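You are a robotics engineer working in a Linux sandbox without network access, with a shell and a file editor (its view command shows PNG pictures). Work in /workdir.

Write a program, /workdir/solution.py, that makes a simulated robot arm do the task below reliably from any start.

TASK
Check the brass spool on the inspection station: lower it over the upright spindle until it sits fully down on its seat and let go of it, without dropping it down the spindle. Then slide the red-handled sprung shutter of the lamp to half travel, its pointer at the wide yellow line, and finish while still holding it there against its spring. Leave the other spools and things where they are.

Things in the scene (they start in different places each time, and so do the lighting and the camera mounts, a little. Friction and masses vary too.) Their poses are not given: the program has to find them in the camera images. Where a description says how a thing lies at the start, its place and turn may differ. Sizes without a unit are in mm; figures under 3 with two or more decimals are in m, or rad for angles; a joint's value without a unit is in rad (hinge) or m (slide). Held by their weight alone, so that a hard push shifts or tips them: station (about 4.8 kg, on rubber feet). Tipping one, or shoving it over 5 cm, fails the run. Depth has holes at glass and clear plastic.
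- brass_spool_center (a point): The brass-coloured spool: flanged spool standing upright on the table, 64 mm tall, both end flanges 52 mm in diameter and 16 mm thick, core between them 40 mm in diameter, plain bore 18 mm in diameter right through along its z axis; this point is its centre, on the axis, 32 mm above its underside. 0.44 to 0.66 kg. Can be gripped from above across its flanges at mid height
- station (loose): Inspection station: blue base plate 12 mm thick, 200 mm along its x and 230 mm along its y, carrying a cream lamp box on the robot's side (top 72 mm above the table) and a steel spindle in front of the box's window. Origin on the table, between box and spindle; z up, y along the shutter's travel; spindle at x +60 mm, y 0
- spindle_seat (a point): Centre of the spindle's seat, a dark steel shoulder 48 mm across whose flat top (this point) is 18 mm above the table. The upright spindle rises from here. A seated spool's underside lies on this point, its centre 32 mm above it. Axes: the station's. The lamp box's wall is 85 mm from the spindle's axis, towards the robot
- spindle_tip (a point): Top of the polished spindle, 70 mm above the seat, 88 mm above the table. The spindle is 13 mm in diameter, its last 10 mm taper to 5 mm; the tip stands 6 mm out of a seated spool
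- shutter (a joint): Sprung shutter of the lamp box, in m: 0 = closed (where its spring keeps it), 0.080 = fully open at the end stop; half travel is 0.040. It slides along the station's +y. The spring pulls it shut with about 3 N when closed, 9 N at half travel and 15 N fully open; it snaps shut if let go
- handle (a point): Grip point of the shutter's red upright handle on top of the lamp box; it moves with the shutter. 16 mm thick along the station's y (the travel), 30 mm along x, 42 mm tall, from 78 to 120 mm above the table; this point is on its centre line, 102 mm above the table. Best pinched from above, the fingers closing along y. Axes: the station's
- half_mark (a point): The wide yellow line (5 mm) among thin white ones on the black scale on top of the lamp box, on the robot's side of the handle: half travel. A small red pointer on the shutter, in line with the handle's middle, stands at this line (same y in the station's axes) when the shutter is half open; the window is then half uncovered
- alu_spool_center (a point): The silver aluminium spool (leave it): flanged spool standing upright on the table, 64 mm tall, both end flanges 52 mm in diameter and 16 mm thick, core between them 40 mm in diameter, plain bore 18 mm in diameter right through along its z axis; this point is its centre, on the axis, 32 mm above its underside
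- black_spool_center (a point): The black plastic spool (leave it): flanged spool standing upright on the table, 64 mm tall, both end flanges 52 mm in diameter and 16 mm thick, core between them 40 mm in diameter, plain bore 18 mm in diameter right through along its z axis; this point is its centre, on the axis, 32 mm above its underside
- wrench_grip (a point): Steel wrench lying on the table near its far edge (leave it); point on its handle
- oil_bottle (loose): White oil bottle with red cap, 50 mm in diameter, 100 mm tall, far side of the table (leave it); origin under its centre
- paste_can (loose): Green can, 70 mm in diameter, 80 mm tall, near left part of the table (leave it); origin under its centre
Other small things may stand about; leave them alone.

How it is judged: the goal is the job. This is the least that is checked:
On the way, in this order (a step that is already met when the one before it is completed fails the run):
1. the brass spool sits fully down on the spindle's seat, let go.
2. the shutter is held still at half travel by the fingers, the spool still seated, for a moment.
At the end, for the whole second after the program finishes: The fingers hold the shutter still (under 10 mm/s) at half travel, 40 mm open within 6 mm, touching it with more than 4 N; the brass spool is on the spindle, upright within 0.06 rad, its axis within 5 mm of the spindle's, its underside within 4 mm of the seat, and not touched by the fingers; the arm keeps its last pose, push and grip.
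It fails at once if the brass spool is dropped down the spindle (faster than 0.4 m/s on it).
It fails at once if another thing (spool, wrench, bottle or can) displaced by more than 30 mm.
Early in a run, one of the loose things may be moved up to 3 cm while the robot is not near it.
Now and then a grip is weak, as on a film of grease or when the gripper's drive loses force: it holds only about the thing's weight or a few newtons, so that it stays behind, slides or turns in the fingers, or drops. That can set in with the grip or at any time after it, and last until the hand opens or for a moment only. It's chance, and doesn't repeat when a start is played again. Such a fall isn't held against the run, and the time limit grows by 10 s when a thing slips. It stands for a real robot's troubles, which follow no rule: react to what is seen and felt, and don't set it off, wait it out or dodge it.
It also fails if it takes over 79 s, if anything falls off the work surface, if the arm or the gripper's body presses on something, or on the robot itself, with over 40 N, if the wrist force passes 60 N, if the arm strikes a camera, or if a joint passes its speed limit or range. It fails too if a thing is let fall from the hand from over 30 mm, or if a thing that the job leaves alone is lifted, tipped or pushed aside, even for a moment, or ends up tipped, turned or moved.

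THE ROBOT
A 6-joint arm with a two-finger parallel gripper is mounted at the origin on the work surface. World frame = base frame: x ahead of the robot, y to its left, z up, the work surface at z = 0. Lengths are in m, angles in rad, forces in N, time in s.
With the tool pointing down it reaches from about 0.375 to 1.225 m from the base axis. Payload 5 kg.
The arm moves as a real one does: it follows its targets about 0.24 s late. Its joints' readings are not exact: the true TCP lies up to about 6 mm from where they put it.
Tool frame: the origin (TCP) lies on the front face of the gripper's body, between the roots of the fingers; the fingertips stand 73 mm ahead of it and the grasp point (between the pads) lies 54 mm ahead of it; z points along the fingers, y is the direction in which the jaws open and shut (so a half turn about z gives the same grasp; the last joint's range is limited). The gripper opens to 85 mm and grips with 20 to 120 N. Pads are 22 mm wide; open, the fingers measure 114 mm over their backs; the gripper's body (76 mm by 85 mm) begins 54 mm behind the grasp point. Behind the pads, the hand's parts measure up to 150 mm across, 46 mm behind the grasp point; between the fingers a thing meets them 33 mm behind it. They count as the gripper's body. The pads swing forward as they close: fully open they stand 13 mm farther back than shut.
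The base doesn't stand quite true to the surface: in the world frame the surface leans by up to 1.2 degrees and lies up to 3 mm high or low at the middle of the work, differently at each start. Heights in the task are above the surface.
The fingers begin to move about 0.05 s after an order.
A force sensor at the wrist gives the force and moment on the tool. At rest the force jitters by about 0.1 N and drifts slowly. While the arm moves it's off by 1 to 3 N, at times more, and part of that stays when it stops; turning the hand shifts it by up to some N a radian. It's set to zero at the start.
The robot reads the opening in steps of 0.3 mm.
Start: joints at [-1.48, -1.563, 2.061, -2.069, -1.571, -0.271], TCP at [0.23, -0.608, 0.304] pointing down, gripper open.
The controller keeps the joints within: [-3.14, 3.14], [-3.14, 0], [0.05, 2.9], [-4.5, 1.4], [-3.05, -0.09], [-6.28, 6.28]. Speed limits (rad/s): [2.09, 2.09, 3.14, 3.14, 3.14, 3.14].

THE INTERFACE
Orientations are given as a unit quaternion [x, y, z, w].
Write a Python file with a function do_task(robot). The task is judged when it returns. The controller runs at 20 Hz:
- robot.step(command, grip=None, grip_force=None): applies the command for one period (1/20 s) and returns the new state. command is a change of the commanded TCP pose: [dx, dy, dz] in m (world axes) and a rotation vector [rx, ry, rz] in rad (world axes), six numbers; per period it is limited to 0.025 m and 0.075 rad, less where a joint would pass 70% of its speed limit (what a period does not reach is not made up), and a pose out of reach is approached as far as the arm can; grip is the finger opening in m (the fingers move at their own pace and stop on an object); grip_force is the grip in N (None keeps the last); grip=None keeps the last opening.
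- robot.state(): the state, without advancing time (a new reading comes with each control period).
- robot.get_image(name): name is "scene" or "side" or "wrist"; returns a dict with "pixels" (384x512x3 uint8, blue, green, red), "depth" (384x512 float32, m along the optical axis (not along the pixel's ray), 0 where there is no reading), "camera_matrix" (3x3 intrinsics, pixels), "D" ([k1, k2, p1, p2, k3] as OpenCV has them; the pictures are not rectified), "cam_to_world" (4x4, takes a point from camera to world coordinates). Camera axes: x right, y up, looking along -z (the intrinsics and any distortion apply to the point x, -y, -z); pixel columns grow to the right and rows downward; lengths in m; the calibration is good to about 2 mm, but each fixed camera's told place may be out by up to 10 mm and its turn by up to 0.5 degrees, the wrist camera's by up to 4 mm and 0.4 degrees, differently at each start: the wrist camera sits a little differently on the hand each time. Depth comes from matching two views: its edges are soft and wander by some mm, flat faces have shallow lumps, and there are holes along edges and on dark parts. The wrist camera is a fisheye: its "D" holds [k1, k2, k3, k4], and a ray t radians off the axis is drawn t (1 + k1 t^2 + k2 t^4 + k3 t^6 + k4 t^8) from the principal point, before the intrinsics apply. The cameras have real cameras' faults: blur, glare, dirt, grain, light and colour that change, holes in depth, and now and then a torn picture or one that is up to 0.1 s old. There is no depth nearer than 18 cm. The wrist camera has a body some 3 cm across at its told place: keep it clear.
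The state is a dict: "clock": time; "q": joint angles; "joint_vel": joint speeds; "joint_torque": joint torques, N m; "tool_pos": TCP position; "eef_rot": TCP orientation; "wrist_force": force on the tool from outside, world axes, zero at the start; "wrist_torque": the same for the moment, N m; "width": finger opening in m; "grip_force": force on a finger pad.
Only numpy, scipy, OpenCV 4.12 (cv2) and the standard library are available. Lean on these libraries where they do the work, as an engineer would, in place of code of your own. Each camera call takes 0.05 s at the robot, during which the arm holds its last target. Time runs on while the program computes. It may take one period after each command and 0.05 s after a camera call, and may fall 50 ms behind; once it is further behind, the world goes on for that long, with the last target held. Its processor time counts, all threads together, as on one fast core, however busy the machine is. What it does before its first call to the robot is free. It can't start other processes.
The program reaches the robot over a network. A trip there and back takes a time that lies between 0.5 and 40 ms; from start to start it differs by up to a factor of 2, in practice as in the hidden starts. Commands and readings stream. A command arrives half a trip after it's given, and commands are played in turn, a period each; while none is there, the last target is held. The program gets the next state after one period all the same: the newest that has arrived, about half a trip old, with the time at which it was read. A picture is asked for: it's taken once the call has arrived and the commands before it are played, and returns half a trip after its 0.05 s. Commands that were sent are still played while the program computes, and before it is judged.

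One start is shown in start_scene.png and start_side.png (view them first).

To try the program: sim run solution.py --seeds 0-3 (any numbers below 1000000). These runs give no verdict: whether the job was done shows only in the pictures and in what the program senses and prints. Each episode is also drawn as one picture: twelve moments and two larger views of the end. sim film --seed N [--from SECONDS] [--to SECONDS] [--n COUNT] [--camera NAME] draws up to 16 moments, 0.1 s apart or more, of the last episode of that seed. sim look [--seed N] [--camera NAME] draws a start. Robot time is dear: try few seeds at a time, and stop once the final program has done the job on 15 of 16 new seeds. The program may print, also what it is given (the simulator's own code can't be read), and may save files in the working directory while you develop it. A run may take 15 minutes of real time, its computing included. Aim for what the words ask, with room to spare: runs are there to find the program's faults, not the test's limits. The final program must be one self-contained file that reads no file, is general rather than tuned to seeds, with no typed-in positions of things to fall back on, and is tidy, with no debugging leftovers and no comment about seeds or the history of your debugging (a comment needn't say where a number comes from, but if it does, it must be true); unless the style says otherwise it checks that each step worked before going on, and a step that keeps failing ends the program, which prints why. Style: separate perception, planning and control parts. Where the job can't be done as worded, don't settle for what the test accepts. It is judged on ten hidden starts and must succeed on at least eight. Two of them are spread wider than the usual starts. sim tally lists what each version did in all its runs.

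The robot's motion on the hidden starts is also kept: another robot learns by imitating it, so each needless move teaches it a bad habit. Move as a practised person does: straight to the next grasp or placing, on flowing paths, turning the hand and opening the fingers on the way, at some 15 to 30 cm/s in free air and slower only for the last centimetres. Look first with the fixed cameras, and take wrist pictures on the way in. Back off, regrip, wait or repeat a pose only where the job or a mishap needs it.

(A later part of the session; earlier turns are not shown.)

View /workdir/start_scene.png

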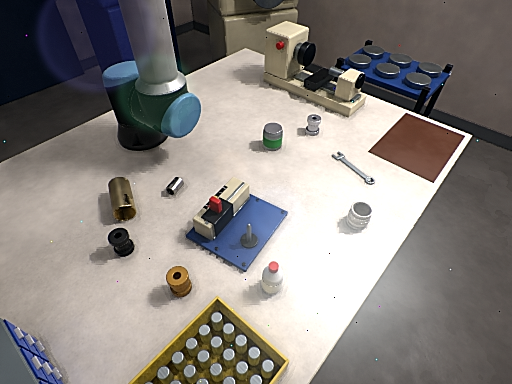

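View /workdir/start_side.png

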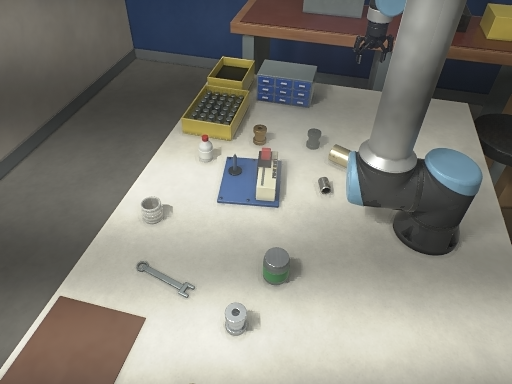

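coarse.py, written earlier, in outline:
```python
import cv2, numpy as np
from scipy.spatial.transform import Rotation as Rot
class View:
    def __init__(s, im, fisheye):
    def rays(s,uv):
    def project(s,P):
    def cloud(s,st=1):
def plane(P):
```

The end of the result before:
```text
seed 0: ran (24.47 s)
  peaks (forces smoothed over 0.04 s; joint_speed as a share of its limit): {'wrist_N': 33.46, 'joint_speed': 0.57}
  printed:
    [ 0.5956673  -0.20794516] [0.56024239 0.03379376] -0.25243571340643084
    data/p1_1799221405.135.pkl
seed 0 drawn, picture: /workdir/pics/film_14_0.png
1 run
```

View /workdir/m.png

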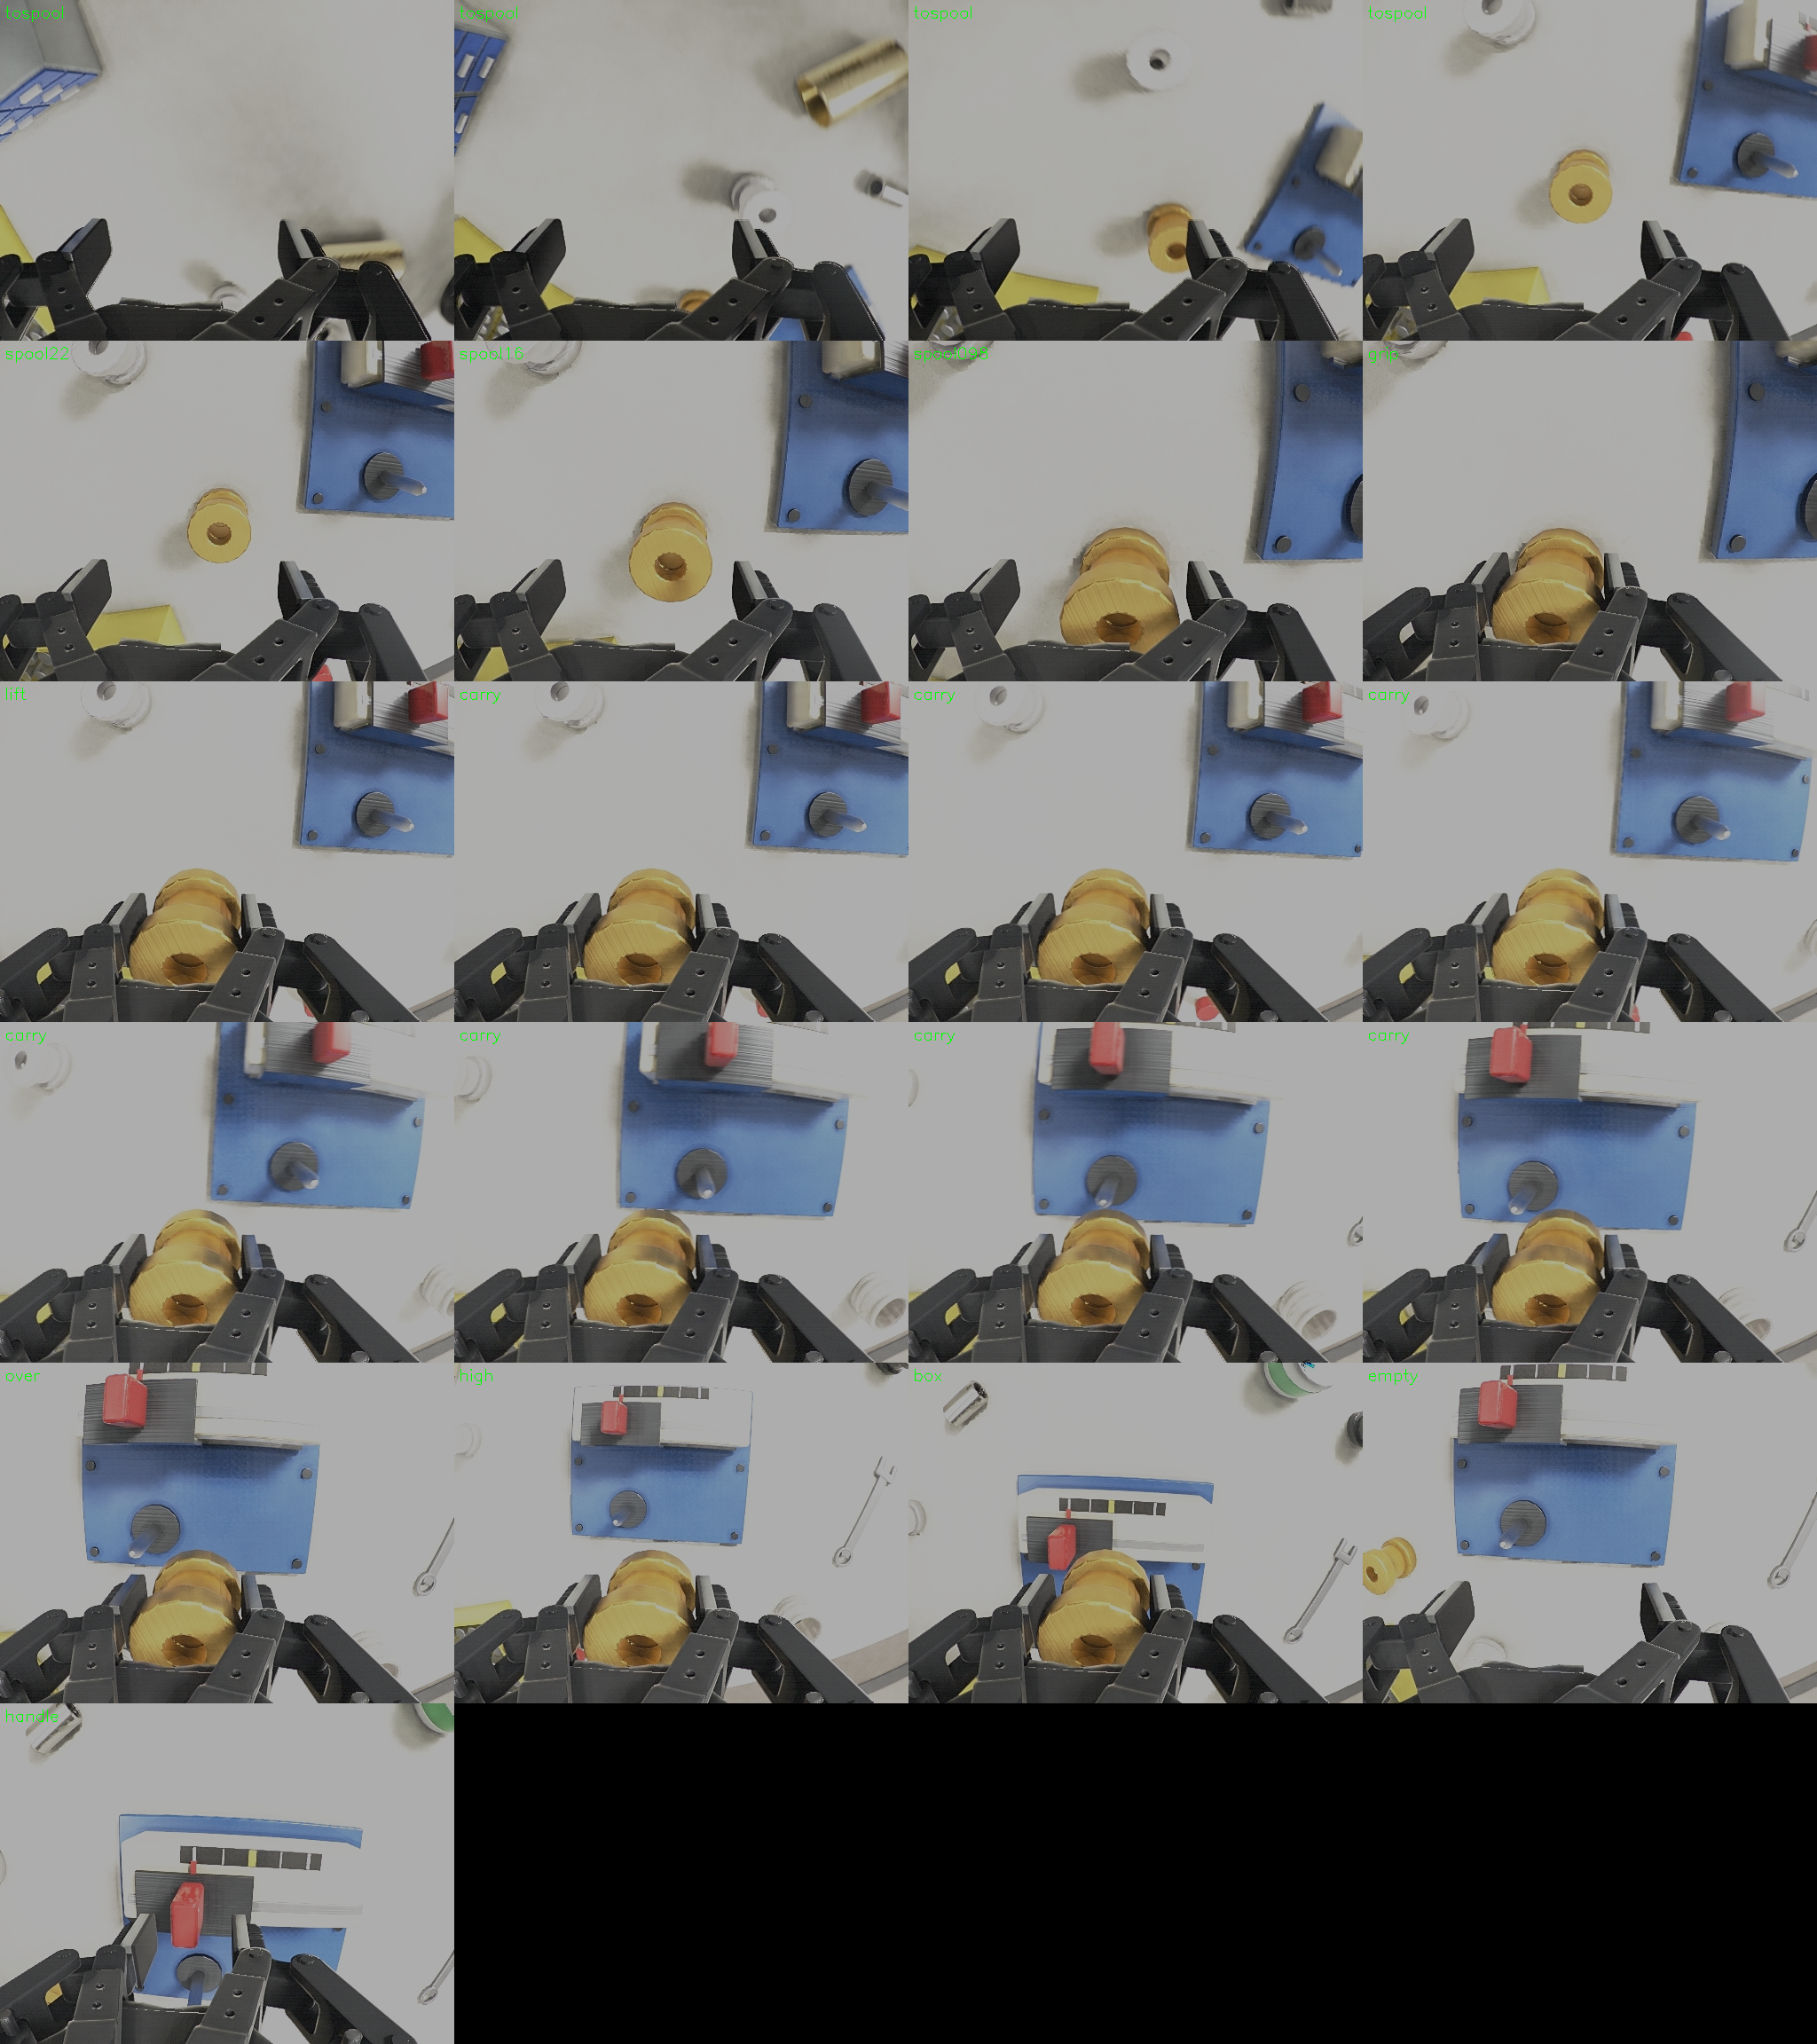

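```bash
cd /workdir; cat > v2.py <<'E'
import pickle,cv2,numpy as np,sys
from coarse import *
np.set_printoptions(suppress=True,linewidth=200,precision=4)
fixed,pics,log=pickle.load(open('data/pr_0.pkl','rb'))
for t,im,s in pics:
    v=View(im,True);P,C=v.cloud(2)
    R=Rot.from_quat(s['eef_rot'])
    c=plane(P); e=P[:,2]-P[:,:2]@c[:2]-c[2]
    print(t,round(s['clock'],2),R.inv().apply(v.t-s['tool_pos'])*1000,c[:2],round((c@[.58,-.1,1])*1000,1),round(e[abs(e)<.004].std()*1000,2),s['width'],s['grip_force'],s['wrist_force'].round(1))
for i,(p,q,s) in enumerate(log):
    if i%4==0 and i<130 or 105<i<135 or 335<i<400: print(i,round(s['clock'],3),(p*1000).round(1),((s['tool_pos']-p)*1000).round(1),s['wrist_force'].round(1),s['wrist_torque'].round(2),s['width'],round(s['grip_force'],1))
ims=[]
for t,im,s in pics:
    if t in('spool22','over','high','box','empty','handle'):
        v=View(im,True);P,C=v.cloud(1);c=plane(P); h=P[:,2]-P[:,:2]@c[:2]-c[2]
        H=np.zeros((384,512));H[v.depth>0]=h
        a=cv2.applyColorMap(np.clip((H+.01)/.14*255,0,255).astype(np.uint8),cv2.COLORMAP_TURBO);a[v.depth==0]=0;ims.append(a)
cv2.imwrite('m.png',np.vstack([np.hstack(ims[:3]),np.hstack(ims[3:])]))
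E
python3 v2.py
```

View /workdir/m.png

```text
tospool 0.57 [ 69.7776  21.3238 -69.1837] [0.0141 0.0127] 11.1 0.83 0.08547 0.0 [-0.5  0.  -1. ]
tospool 1.02 [ 76.6607  23.2715 -70.3427] [0.015  0.0129] 10.5 0.82 0.08547 0.0 [ 1.4  0.4 -0. ]
tospool 1.49 [ 85.8998  17.7888 -71.3064] [0.0155 0.0117] 8.5 0.8 0.08547 0.0 [0.6 0.3 0.2]
tospool 1.95 [ 82.8853   9.7166 -70.8915] [0.0142 0.0108] 6.6 0.8 0.08547 0.0 [ 1.8 -0.5 -0.5]
tospool 2.41 [ 76.4185   6.8038 -70.3367] [0.0116 0.011 ] 5.3 0.77 0.08547 0.0 [ 1.3 -0.4 -0.3]
tospool 2.88 [ 69.9507  12.1193 -69.324 ] [0.0089 0.0113] 4.9 0.76 0.08547 0.0 [ 0.8 -0.7 -0.3]
spool22 3.44 [ 66.8985  18.2311 -68.4201] [0.0081 0.0117] 4.8 0.76 0.08547 0.0 [ 0.3 -0.7 -0. ]
spool16 4.6 [ 66.8597  18.293  -68.5928] [0.0083 0.0116] 4.6 0.7 0.08547 0.0 [ 0.4 -0.6 -0.1]
spool098 5.96 [ 66.8674  18.3647 -68.5038] [0.0104 0.011 ] 4.1 0.57 0.08547 0.0 [ 0.2 -0.5 -0.2]
grip 6.83 [ 66.8651  18.3265 -68.4182] [0.0104 0.0108] 4.0 0.57 0.049728 59.95070763605327 [-0.8  0.3  8.5]
lift 8.28 [ 66.8576  18.3293 -68.1216] [0.008  0.0116] 4.9 0.77 0.049728 62.512166015803814 [ 0.2 -0.7 -5.8]
carry 8.59 [ 66.6449  16.8408 -68.5434] [0.008  0.0117] 4.9 0.76 0.049728 62.52038687467575 [ 0.2 -1.3 -5.9]
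carry 8.9 [ 66.1415  13.5845 -68.8522] [0.0064 0.0133] 5.1 0.79 0.049728 62.51676723361015 [ 0.1 -1.8 -5.9]
carry 9.22 [ 65.6391  10.0585 -69.1639] [0.0004 0.0195] 5.6 1.11 0.049728 62.51194294542074 [-0.2 -2.  -6.2]
carry 9.53 [ 65.6662  10.3366 -69.1337] [-0.0019  0.0208] 5.5 1.24 0.049728 62.50717777758837 [ 0.2 -0.9 -6. ]
carry 9.83 [ 65.6563  10.4632 -69.1382] [0.0072 0.0129] 4.6 0.76 0.049728 62.50123109668493 [ 0.2 -0.7 -5.4]
carry 10.15 [ 65.6901  10.9094 -69.1026] [0.0067 0.0132] 4.5 0.77 0.049728 62.49498099088669 [ 0.3  0.2 -6.4]
carry 10.47 [ 66.2123  14.248  -68.7997] [0.0062 0.0138] 4.4 0.76 0.049728 62.48868070542812 [ 0.7  0.1 -5.7]
over 11.07 [ 66.8624  18.2761 -68.4401] [0.0061 0.0138] 4.4 0.77 0.049728 62.49537035822868 [ 0.  -0.6 -5.8]
high 12.43 [ 66.8676  18.331  -68.2724] [0.006  0.0138] 4.7 0.89 0.049728 62.48950995504856 [-0.  -0.4 -5.7]
box 13.8 [ 66.4773  18.3114 -68.5933] [0.006  0.0137] 4.7 0.84 0.049728 62.52904772758484 [ 0.1 -0.9 -5.7]
empty 21.81 [ 66.8393  18.2201 -68.4388] [0.0057 0.014 ] 4.3 0.81 0.084952 0.0 [ 0.3 -0.7 -0.1]
handle 23.17 [ 66.6838  18.3587 -68.4977] [0.0065 0.0135] 4.6 0.76 0.039886 0.0 [ 0.2 -0.7  0. ]
0 0.158 [ 230.5 -607.4  303.8] [-0.5 -0.6  0.1] [-0.1  0.1 -0.2] [ 0.01  0.   -0.  ] 0.08547 0.0
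4 0.358 [ 241.1 -595.8  301.4] [ -9.9 -10.9   2.3] [-0.6 -0.2  0.3] [-0.05  0.05 -0.  ] 0.08547 0.0
8 0.617 [ 263.8 -571.   296.2] [-18.8 -20.8   4.4] [-0.2  0.5 -0.3] [ 0.04 -0.04 -0.  ] 0.08547 0.0
12 0.817 [ 296.  -535.8  288.8] [-33.6 -37.2   7.8] [-1.7 -0.8  0.4] [-0.07  0.06  0.  ] 0.08547 0.0
16 1.075 [ 335.1 -492.9  279.8] [-33.8 -38.3   8. ] [0.8 1.8 0.1] [ 0.11 -0.13 -0.01] 0.08547 0.0
20 1.275 [ 378.8 -445.2  269.8] [-46.8 -52.6  11. ] [-0.8 -0.7  0.1] [-0.06  0.06 -0.01] 0.08547 0.0
24 1.542 [ 424.3 -395.4  259.3] [-38.3 -44.1   9.1] [ 1.3  2.  -0.3] [ 0.16 -0.19 -0.01] 0.08547 0.0
28 1.742 [ 469.2 -346.3  249. ] [-48.8 -55.2  11.5] [ 0.1 -0.3  0.4] [-0.05  0.03  0.01] 0.08547 0.0
32 2.0 [ 510.9 -300.7  239.5] [-37.4 -43.    8.7] [1.7 0.4 0.2] [ 0.16 -0.17 -0.  ] 0.08547 0.0
36 2.2 [ 546.9 -261.3  231.2] [-40.6 -46.1   9.6] [-1.  -1.1  0.2] [-0.02  0.01  0.  ] 0.08547 0.0
40 2.458 [ 574.6 -231.   224.8] [-25.9 -29.7   6.2] [ 1.   0.4 -0.7] [ 0.12 -0.14  0.  ] 0.08547 0.0
44 2.658 [ 591.6 -212.4  220.9] [-20.9 -23.6   4.9] [ 0.5 -0.5 -0.1] [ 0.02 -0.02  0.  ] 0.08547 0.0
48 2.925 [ 595.7 -207.9  220. ] [-5.3 -6.   1.2] [ 1.4 -0.4 -0.3] [ 0.06 -0.06  0.01] 0.08547 0.0
52 3.125 [ 595.7 -207.9  220. ] [-1.  -1.1  0.2] [ 0.5 -0.5 -0.2] [ 0.01 -0.03 -0.  ] 0.08547 0.0
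56 3.325 [ 595.7 -207.9  220. ] [-0.2 -0.2  0.1] [ 0.4 -0.9 -0.1] [-0.01 -0.01  0.01] 0.08547 0.0
60 3.592 [ 595.7 -207.9  210.6] [ 0.  -0.1  9.2] [ 0.  -0.6  0.3] [-0.01 -0.    0.01] 0.08547 0.0
64 3.792 [ 595.7 -207.9  182.6] [ 0.2 -0.2 28.3] [ 0.3 -1.1  0.8] [-0.01  0.    0.01] 0.08547 0.0
68 3.992 [ 595.7 -207.9  161.2] [ 0.3 -0.2 26.4] [ 0.2 -0.   0.3] [-0. -0.  0.] 0.08547 0.0
72 4.192 [ 595.7 -207.9  160. ] [ 0.  -0.1  7.5] [ 0.4 -1.2 -0.6] [-0. -0.  0.] 0.08547 0.0
76 4.392 [ 595.7 -207.9  160. ] [-0.  -0.   1.4] [ 0.1 -0.7 -0.2] [-0.01  0.    0.  ] 0.08547 0.0
80 4.65 [ 595.7 -207.9  159.3] [ 0.  -0.   0.9] [ 0.3 -0.6 -0.1] [-0.    0.    0.01] 0.08547 0.0
84 4.85 [ 595.7 -207.9  145.6] [ 0.1 -0.  12.8] [ 0.3 -1.1  0.3] [0.   0.   0.01] 0.08547 0.0
88 5.05 [ 595.7 -207.9  123.2] [ 0.2 -0.2 24. ] [ 0.1 -1.   0.3] [-0.01 -0.01  0.01] 0.08547 0.0
92 5.25 [ 595.7 -207.9  103.7] [ 0.2 -0.1 23.6] [ 0.2 -1.9  0.3] [-0.01 -0.    0.  ] 0.08547 0.0
96 5.45 [ 595.7 -207.9   98. ] [ 0.1 -0.1 10.7] [ 0.  -0.8 -0.2] [-0.01 -0.    0.01] 0.08547 0.0
100 5.65 [ 595.7 -207.9   98. ] [-0.   0.   2.2] [-0.1 -0.6  0.1] [-0.01 -0.01  0.02] 0.08547 0.0
104 5.85 [ 595.7 -207.9   98. ] [ 0.  -0.   0.4] [ 0.3 -0.8 -0.1] [-0.   -0.    0.01] 0.08547 0.0
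106 6.008 [ 595.7 -207.9   98. ] [ 0.  -0.   0.1] [ 0.2 -0.6  0.1] [ 0.   -0.01  0.01] 0.08547 0.0
107 6.058 [ 595.7 -207.9   98. ] [0.  0.  0.1] [ 0.3 -0.7  0. ] [-0.01 -0.01  0.  ] 0.080808 0.0
108 6.108 [ 595.7 -207.9   98. ] [ 0.  -0.   0.1] [ 0.2 -0.8  0.2] [-0.   -0.01  0.01] 0.074333 0.0
109 6.158 [ 595.7 -207.9   98. ] [0.1 0.  0.1] [ 0.3 -0.1  0.8] [ 0.21 -0.05  0.01] 0.06734 0.5
110 6.208 [ 595.7 -207.9   98. ] [0.1 0.  0.1] [0.5 1.2 1.9] [ 0.57 -0.11  0.02] 0.060347000000000005 1.0
111 6.258 [ 595.7 -207.9   98. ] [0.1 0.  0.1] [0.5 1.  1.6] [ 0.45 -0.09  0.02] 0.052836 0.8
112 6.308 [ 595.7 -207.9   98. ] [ 0.4 -0.2  0.5] [-1.8  0.9  9. ] [0.61 0.39 0.04] 0.049728 59.8
113 6.358 [ 595.7 -207.9   98. ] [ 0.4 -0.2  0.5] [-0.9  0.1  8.3] [0.32 0.24 0.03] 0.049728 59.9
114 6.408 [ 595.7 -207.9   98. ] [ 0.4 -0.2  0.5] [-0.9  0.3  8.3] [0.34 0.21 0.04] 0.049728 59.9
115 6.458 [ 595.7 -207.9   98. ] [ 0.4 -0.3  0.5] [-1.   0.1  8.3] [0.35 0.23 0.04] 0.049728 59.9
116 6.508 [ 595.7 -207.9   98. ] [ 0.4 -0.2  0.5] [-1.   0.1  8.4] [0.34 0.23 0.04] 0.049728 59.9
117 6.558 [ 595.7 -207.9   98. ] [ 0.3 -0.2  0.5] [-0.9  0.1  8.2] [0.34 0.21 0.04] 0.049728 59.9
118 6.608 [ 595.7 -207.9   98. ] [ 0.3 -0.2  0.5] [-0.8  0.4  8.2] [0.35 0.23 0.03] 0.049728 59.9
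119 6.658 [ 595.7 -207.9   98. ] [ 0.4 -0.2  0.5] [-1.   0.3  8.5] [0.35 0.24 0.03] 0.049728 59.9
120 6.708 [ 595.7 -207.9   98. ] [ 0.3 -0.2  0.5] [-1.2  0.2  8.2] [0.34 0.23 0.03] 0.049728 59.9
121 6.758 [ 595.7 -207.9   98. ] [ 0.4 -0.2  0.5] [-1.   0.2  8.6] [0.35 0.23 0.04] 0.049728 60.0
122 6.875 [ 595.7 -207.9   99. ] [ 0.3 -0.2 -0.6] [-1.   0.   8.4] [0.34 0.22 0.03] 0.049728 60.0
123 6.925 [ 595.7 -207.9  102. ] [ 0.3 -0.2 -3.5] [-0.5  0.1  7.1] [0.29 0.09 0.04] 0.049728 60.1
124 6.975 [ 595.7 -207.9  106.6] [ 0.3 -0.2 -8. ] [ 1.8 -1.1 -0.1] [-0.04 -0.39 -0.01] 0.049728 61.4
125 7.025 [ 595.7 -207.9  112.8] [ -0.   -0.  -13.9] [ 0.2 -0.7 -6.7] [0.05 0.1  0.  ] 0.049728 62.5
126 7.075 [ 595.7 -207.9  120.2] [ -0.3   0.2 -20.1] [ 0.1 -0.5 -6.6] [0.05 0.06 0.01] 0.049728 62.5
127 7.125 [ 595.7 -207.9  128.7] [ -0.4   0.3 -26.1] [-0.1 -0.6 -6.4] [0.04 0.06 0.01] 0.049728 62.5
128 7.175 [ 595.7 -207.9  138. ] [ -0.4   0.2 -31.6] [-0.2 -0.2 -6.6] [0.05 0.05 0.01] 0.049728 62.5
129 7.225 [ 595.7 -207.9  148. ] [ -0.4   0.2 -36.6] [ 0.3 -0.4 -6.8] [0.03 0.04 0.01] 0.049728 62.5
130 7.275 [ 595.7 -207.9  158.4] [ -0.3   0.2 -40.8] [ 0.1 -0.9 -7.1] [0.05 0.03 0.  ] 0.049728 62.5
131 7.325 [ 595.7 -207.9  169. ] [ -0.2   0.2 -44.2] [ 0.9 -0.3 -6.5] [ 0.04  0.04 -0.  ] 0.049728 62.5
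132 7.375 [ 595.7 -207.9  179.6] [ -0.1   0.  -46.6] [ 0.8 -0.5 -6.5] [0.03 0.04 0.01] 0.049728 62.5
133 7.425 [ 595.7 -207.9  190. ] [ -0.    0.  -48.2] [-0.4 -0.2 -6.1] [0.04 0.03 0.01] 0.049728 62.5
134 7.475 [ 595.7 -207.9  200. ] [  0.1  -0.  -48.7] [-0.1 -0.1 -6. ] [ 0.04  0.04 -0.  ] 0.049728 62.5
336 18.25 [ 595.7 -207.9   96.4] [ 1.1 -0.7  1.7] [-6.1  2.9 32.4] [1.07 1.35 0.01] 0.049728 63.7
337 18.3 [ 595.7 -207.9   96.4] [ 1.2 -0.8  1.7] [-5.7  2.9 32.6] [1.08 1.36 0.01] 0.049728 63.7
338 18.35 [ 595.7 -207.9   96.4] [ 1.2 -0.8  1.7] [-6.   3.  32.6] [1.09 1.36 0.01] 0.049728 63.7
339 18.4 [ 595.7 -207.9   96.4] [ 1.2 -0.8  1.7] [-5.9  3.1 32.8] [1.09 1.37 0.01] 0.049728 63.7
340 18.45 [ 595.7 -207.9   96.4] [ 0.9 -0.6  1.2] [-0.4 -0.6 -0.1] [0.01 0.04 0.  ] 0.05439 0.0
341 18.5 [ 595.7 -207.9   96.4] [ 0.2 -0.2  0.4] [-0.1 -0.8 -0.2] [0.01 0.03 0.  ] 0.061383 0.0
342 18.55 [ 595.7 -207.9   96.4] [ 0.1 -0.   0.1] [ 0.2 -0.6  0.1] [-0.01  0.    0.  ] 0.068635 0.0
343 18.6 [ 595.7 -207.9   96.4] [ 0.  -0.   0.1] [ 0.  -0.7  0.3] [ 0.   -0.    0.01] 0.075369 0.0
344 18.65 [ 595.7 -207.9   96.4] [ 0.  -0.   0.1] [ 0.3 -0.6 -0.1] [-0.    0.    0.01] 0.082103 0.0
345 18.7 [ 595.7 -207.9   96.4] [ 0.1 -0.1  0.1] [ 0.5 -0.8  0.1] [-0.01 -0.01  0.  ] 0.084952 0.0
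346 18.75 [ 595.7 -207.9   96.4] [0. 0. 0.] [ 0.3 -0.7  0.1] [-0.01 -0.    0.01] 0.084952 0.0
347 18.8 [ 595.7 -207.9   96.4] [ 0. -0.  0.] [ 0.3 -0.7 -0.2] [-0.02 -0.   -0.  ] 0.084952 0.0
348 18.85 [ 595.7 -207.9   96.4] [0. 0. 0.] [ 0.4 -0.8  0.2] [-0.01 -0.01  0.  ] 0.084952 0.0
349 18.9 [ 595.7 -207.9   98. ] [ 0.  -0.  -1.6] [ 0.3 -0.7 -0. ] [-0.01 -0.01  0.  ] 0.084952 0.0
350 18.95 [ 595.7 -207.9  102.6] [ 0.  -0.  -6.1] [ 0.3 -0.6 -0.1] [-0.01 -0.    0.01] 0.084952 0.0
351 19.0 [ 595.7 -207.9  109.7] [ -0.1   0.  -12.9] [ 0.1 -1.1 -0.4] [-0.01  0.01  0.01] 0.084952 0.0
352 19.05 [ 595.7 -207.9  118.8] [ -0.1   0.1 -21.1] [ 0.3 -0.9 -0.7] [-0.01 -0.01  0.01] 0.084952 0.0
353 19.1 [ 595.7 -207.9  129.7] [ -0.1   0.  -29.6] [ 0.2 -0.8 -0.9] [ 0.01 -0.    0.  ] 0.084952 0.0
354 19.15 [ 595.7 -207.9  141.8] [ -0.1   0.  -37.8] [-0.  -1.2 -0.9] [-0.01 -0.    0.  ] 0.084952 0.0
355 19.2 [ 595.7 -207.9  154.8] [ -0.1   0.1 -45.1] [-0.3 -0.9 -0.4] [0.   0.01 0.  ] 0.084952 0.0
356 19.25 [ 595.7 -207.9  168.2] [  0.   -0.  -51.1] [-1.  -0.7 -0.8] [-0.    0.    0.01] 0.084952 0.0
357 19.3 [ 595.7 -207.9  181.6] [  0.1  -0.1 -55.5] [-0.7 -0.8 -0.7] [-0.01 -0.    0.01] 0.084952 0.0
358 19.35 [ 595.7 -207.9  194.6] [  0.3  -0.3 -58.2] [ 0.3 -1.2 -1.8] [-0.01 -0.01 -0.  ] 0.084952 0.0
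359 19.4 [ 595.7 -207.9  206.7] [  0.5  -0.4 -59.1] [ 0.1 -1.3 -1.6] [-0.01  0.    0.  ] 0.084952 0.0
360 19.45 [ 595.7 -207.9  217.6] [  0.6  -0.4 -58.1] [-0.5 -0.  -0. ] [-0.01 -0.01  0.01] 0.084952 0.0
361 19.5 [ 595.7 -207.9  226.7] [  0.8  -0.5 -55.1] [ 0.3 -0.6  0.2] [ 0.   -0.01  0.01] 0.084952 0.0
362 19.55 [ 595.7 -207.9  233.8] [  0.8  -0.6 -50.2] [ 0.2 -1.1 -0.5] [-0.01 -0.   -0.  ] 0.084952 0.0
363 19.6 [ 595.7 -207.9  238.4] [  0.9  -0.6 -43.2] [ 0.8 -0.4 -0.1] [-0.01 -0.01  0.01] 0.084952 0.0
364 19.65 [ 595.7 -207.9  240. ] [  0.9  -0.6 -34.2] [ 0.3 -0.1  0.9] [-0.01  0.    0.01] 0.084952 0.0
365 19.7 [ 595.7 -207.3  240. ] [  0.8  -1.2 -24.9] [ 0.4 -1.   0.4] [-0.01  0.    0.  ] 0.084952 0.0
366 19.75 [ 595.9 -205.4  240. ] [  0.5  -3.  -17.4] [-0.3 -1.1  1.3] [-0.   -0.    0.01] 0.084952 0.0
367 19.8 [ 596.2 -202.3  240. ] [  0.1  -5.8 -11.7] [-0.1 -0.5  0.9] [-0.04 -0.    0.01] 0.084952 0.0
368 19.85 [ 596.6 -198.2  240. ] [-0.4 -9.5 -7.8] [-0.2 -1.4  0.3] [-0.06  0.01 -0.  ] 0.084952 0.0
369 19.9 [ 597.2 -193.1  240. ] [ -0.9 -13.5  -5.1] [-0.6 -1.4  0.5] [-0.07  0.01  0.01] 0.084952 0.0
370 19.95 [ 597.8 -187.   240. ] [ -1.4 -17.8  -3.3] [-0.  -1.7  0.6] [-0.08  0.01  0.01] 0.084952 0.0
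371 20.0 [ 598.4 -180.1  240. ] [ -1.9 -22.   -2.1] [ 0.4 -1.2  0.1] [-0.08  0.01  0.01] 0.084952 0.0
372 20.05 [ 599.2 -172.5  240. ] [ -2.4 -26.1  -1.4] [-0.1 -1.7 -0.4] [-0.08  0.01  0.  ] 0.084952 0.0
373 20.1 [ 600.  -164.2  240. ] [ -2.8 -30.   -0.9] [ 0.4 -2.   0. ] [-0.08  0.01  0.01] 0.084952 0.0
374 20.15 [ 600.9 -155.4  240. ] [ -3.1 -33.7  -0.5] [ 0.4 -2.   0.5] [-0.07  0.01  0.01] 0.084952 0.0
375 20.2 [ 601.9 -146.   240. ] [ -3.4 -37.   -0.3] [ 0.1 -1.7  0.5] [-0.07  0.    0.  ] 0.084952 0.0
376 20.25 [ 602.8 -136.2  240. ] [ -3.7 -40.   -0.2] [-0.  -1.3  0. ] [-0.07  0.    0.  ] 0.084952 0.0
377 20.3 [ 603.9 -126.1  240. ] [ -3.9 -42.6  -0.1] [ 0.3 -0.8  0.3] [-0.05  0.    0.01] 0.084952 0.0
378 20.35 [ 604.9 -115.7  240. ] [ -4.1 -44.8  -0.1] [-0.1 -1.1 -0.1] [-0.05 -0.    0.  ] 0.084952 0.0
379 20.4 [ 605.9 -105.2  240. ] [ -4.3 -46.6  -0.1] [ 0.  -0.9  0.3] [-0.04  0.    0.01] 0.084952 0.0
380 20.45 [607.  -94.6 240. ] [ -4.3 -48.    0. ] [-0.3 -0.5  0. ] [-0.03  0.    0.01] 0.084952 0.0
381 20.5 [608.1 -84.  240. ] [ -4.4 -49.1   0. ] [-0.4 -1.3 -0.2] [-0.04 -0.   -0.  ] 0.084952 0.0
382 20.55 [609.1 -73.4 240. ] [ -4.5 -49.7  -0. ] [-0.1 -1.2 -0.2] [-0.02 -0.01  0.01] 0.084952 0.0
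383 20.6 [610.2 -63.1 240. ] [ -4.4 -49.9   0.1] [ 1.1 -1.1 -0.1] [-0.01 -0.01  0.  ] 0.084952 0.0
384 20.65 [611.2 -52.9 240. ] [ -4.4 -49.8   0.1] [ 0.5 -1.2 -0.2] [-0.01 -0.    0.01] 0.084952 0.0
385 20.7 [612.1 -43.2 240. ] [ -4.3 -49.3   0. ] [ 0.8 -0.8 -0.8] [-0.01 -0.    0.  ] 0.084952 0.0
386 20.75 [613.1 -33.8 240. ] [ -4.2 -48.4   0.1] [-0.6 -0.8 -0.8] [0.   0.01 0.01] 0.084952 0.0
387 20.8 [614.  -24.9 240. ] [ -4.1 -47.    0. ] [-0.  -1.2  0.3] [0.01 0.   0.01] 0.084952 0.0
388 20.85 [614.8 -16.6 240. ] [ -3.9 -45.2   0. ] [ 0.4 -1.   0.8] [ 0.01 -0.01  0.01] 0.084952 0.0
389 20.9 [615.6  -9.  240. ] [ -3.7 -43.1   0. ] [ 0.4 -0.7 -0.7] [ 0.03 -0.    0.01] 0.084952 0.0
390 20.95 [616.2  -2.1 240. ] [ -3.5 -40.5   0. ] [-0.3 -1.   0.3] [ 0.03 -0.01  0.01] 0.084952 0.0
391 21.0 [616.9   3.9 240. ] [ -3.2 -37.6   0.1] [-0.4 -0.9  0. ] [ 0.05 -0.01  0.  ] 0.084952 0.0
392 21.05 [617.4   9.1 240. ] [ -2.9 -34.2   0. ] [-0.2 -0.4  0.1] [0.05 0.   0.01] 0.084952 0.0
393 21.1 [617.8  13.2 240. ] [ -2.6 -30.5   0. ] [ 0.9 -0.2  0.3] [ 0.06 -0.01  0.01] 0.084952 0.0
394 21.15 [618.1  16.3 240. ] [ -2.2 -26.4   0. ] [0.8 0.1 0.3] [0.06 0.   0.01] 0.084952 0.0
395 21.2 [618.3  18.2 240. ] [ -1.9 -21.8   0.1] [ 0.5 -0.4  0.6] [ 0.07 -0.    0.01] 0.084952 0.0
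396 21.25 [618.3  18.8 240. ] [ -1.4 -16.8   0. ] [ 1.1 -0.2  0.2] [ 0.07 -0.01  0.01] 0.084952 0.0
397 21.3 [618.3  18.8 240. ] [ -1.  -12.1   0.1] [ 0.2  0.6 -0.2] [ 0.09 -0.01 -0.  ] 0.084952 0.0
398 21.35 [618.3  18.8 240. ] [-0.7 -8.4 -0. ] [ 0.3 -0.3  0.2] [ 0.07 -0.01  0.01] 0.084952 0.0
399 21.4 [618.3  18.8 240. ] [-0.5 -5.7  0. ] [ 0.4  0.3 -0. ] [ 0.07 -0.01  0.01] 0.084952 0.0
```

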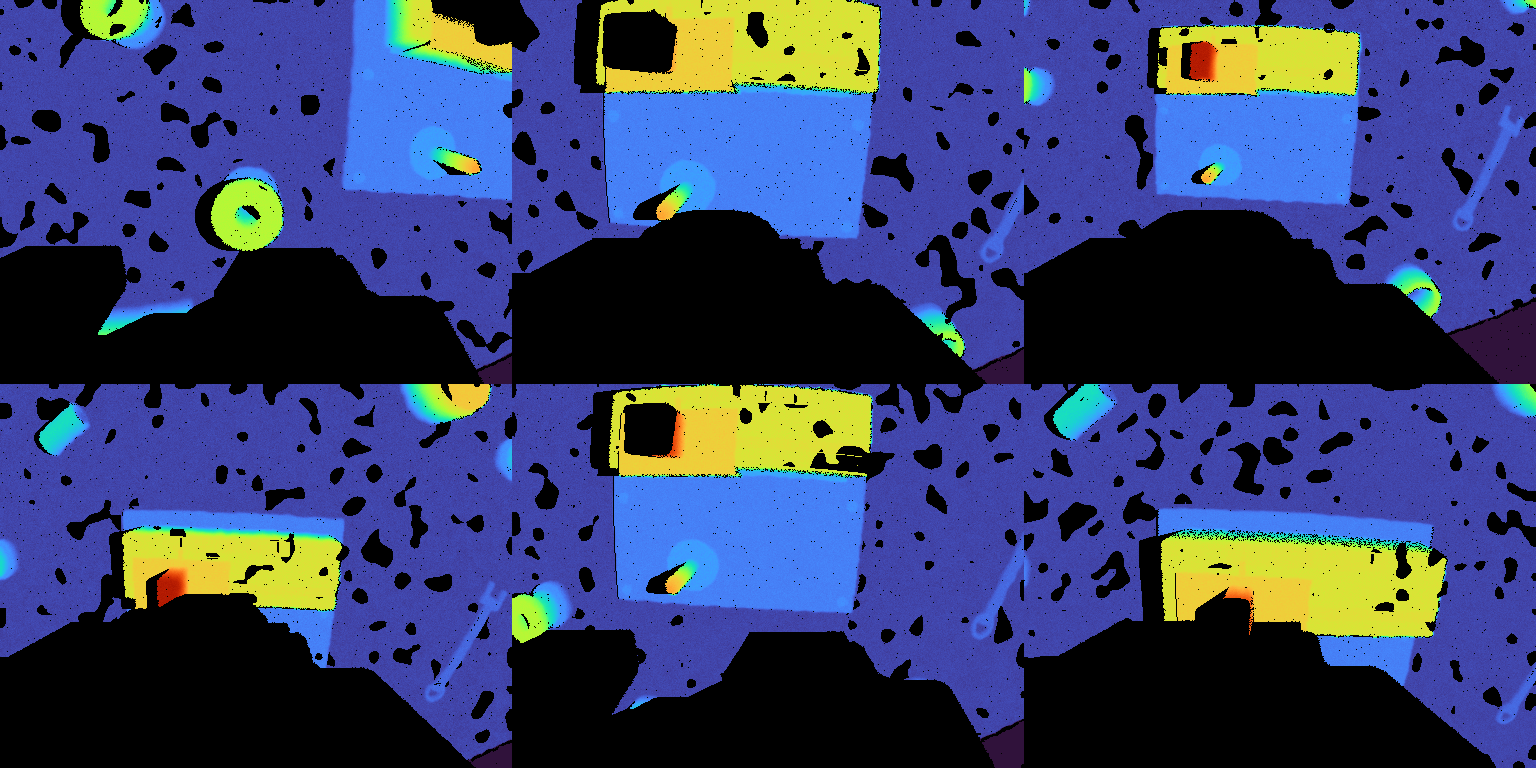

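```bash
cd /workdir; cat > v3.py <<'E'
import pickle,cv2,numpy as np,sys
from coarse import *
np.set_printoptions(suppress=True,linewidth=200,precision=4)
fixed,pics,log=pickle.load(open('data/pr_0.pkl','rb'))
D={t:im for t,im,s in pics}
v=View(D['high'],True);P,C=v.cloud(1);c=plane(P)
def frame(v):
    P,C=v.cloud(1);c=plane(P);n=np.array([-c[0],-c[1],1]);return c,n/np.linalg.norm(n),P,C
c,n,P,C=frame(v);h=P[:,2]-P[:,:2]@c[:2]-c[2]
Q=P-np.outer(h,n)
near=np.hypot(*(Q[:,:2]-[.57,.03]).T)<.17
m=near&(abs(h-.012)<.002)&(C[:,0]>1.3*C[:,2]); r=cv2.minAreaRect((Q[m,:2]*1000).astype(np.float32));print(r)
m=near&(abs(h-.018)<.0015)&(C.max(1)<90)&(np.hypot(*(Q[:,:2]-[.61,0]).T)<.06);seat=np.array(cv2.minEnclosingCircle((Q[m,:2]*1000).astype(np.float32))[0])/1000;print(seat)
yaw=np.radians((r[2]+45)%90-45);print(yaw)
out=[]
for tag,H in [('high',.012),('high',.018),('high',.072),('handle',.012),('handle',.072),('handle',.120)]:
    v=View(D[tag],True);c,n,P,C=frame(v)
    ex=np.array([np.cos(yaw),np.sin(yaw),0]);ex-=n*(ex@n);ey=np.cross(n,ex);o=np.r_[seat,c@np.r_[seat,1]]-.06*ex
    X,Y=np.mgrid[-.12:.12:.0004,-.1:.17:.0004]
    uv=v.project(o+X[...,None]*ex+Y[...,None]*ey+H*n).reshape(*X.shape,2).astype(np.float32)
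    a=cv2.remap(v.bgr,uv,None,cv2.INTER_CUBIC);a=cv2.convertScaleAbs(a,alpha=1.3)
    for k in range(-120,171,20):
        y=int((k+120)/.4);x=int((k+100)/.4)
        cv2.putText(a,str(k),(0,y+4),0,.35,(0,0,255));cv2.putText(a,str(k),(x-8,10),0,.35,(0,0,255))
        for j in range(-100,171,20): cv2.circle(a,(int((j+100)/.4),y),1,(255,0,255),-1)
    cv2.putText(a,f'{tag} {H}',(300,590),0,.6,(0,128,0));out.append(a)
    L=(P-o)@np.c_[ex,ey,n]
    for nm,b in dict(plate=(0,.03,.04,.1),seat=(.042,.05,-.01,.01),box=(-.07,-.05,.06,.1),shut=(-.06,-.03,0,.02)).items():
        k=(L[:,0]>b[0])&(L[:,0]<b[1])&(L[:,1]>b[2])&(L[:,1]<b[3]); print(tag,nm,np.median(L[k,2]) if k.any() else None)
cv2.imwrite('m.png',np.vstack([np.hstack(out[:3]),np.hstack(out[3:])]))
cv2.imwrite('m2.png',np.hstack([cv2.resize(D[t]['pixels'][170:384,130:330],None,fx=3,fy=3,interpolation=cv2.INTER_CUBIC) for t in('spool16','grip','over')]))
E
python3 v3.py
```

View /workdir/m.png

View /workdir/m2.png

```text
((597.1365356445312, 11.085639953613281), (228.08349609375, 126.2248764038086), 72.70103454589844)
[ 0.6095 -0.0285]
-0.3019239043628283
high plate 0.012222670122261282
high seat 0.01824148819157772
high box 0.07219986557777922
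high shut 0.09245985502990442
high plate 0.012222670122261282
high seat 0.01824148819157772
high box 0.07219986557777922
high shut 0.09245985502990442
high plate 0.012222670122261282
high seat 0.01824148819157772
high box 0.07219986557777922
high shut 0.09245985502990442
handle plate 0.012291451153940109
handle seat None
handle box 0.07232334062797846
handle shut 0.07851236768936054
handle plate 0.012291451153940109
handle seat None
handle box 0.07232334062797846
handle shut 0.07851236768936054
handle plate 0.012291451153940109
handle seat None
handle box 0.07232334062797846
handle shut 0.07851236768936054
```

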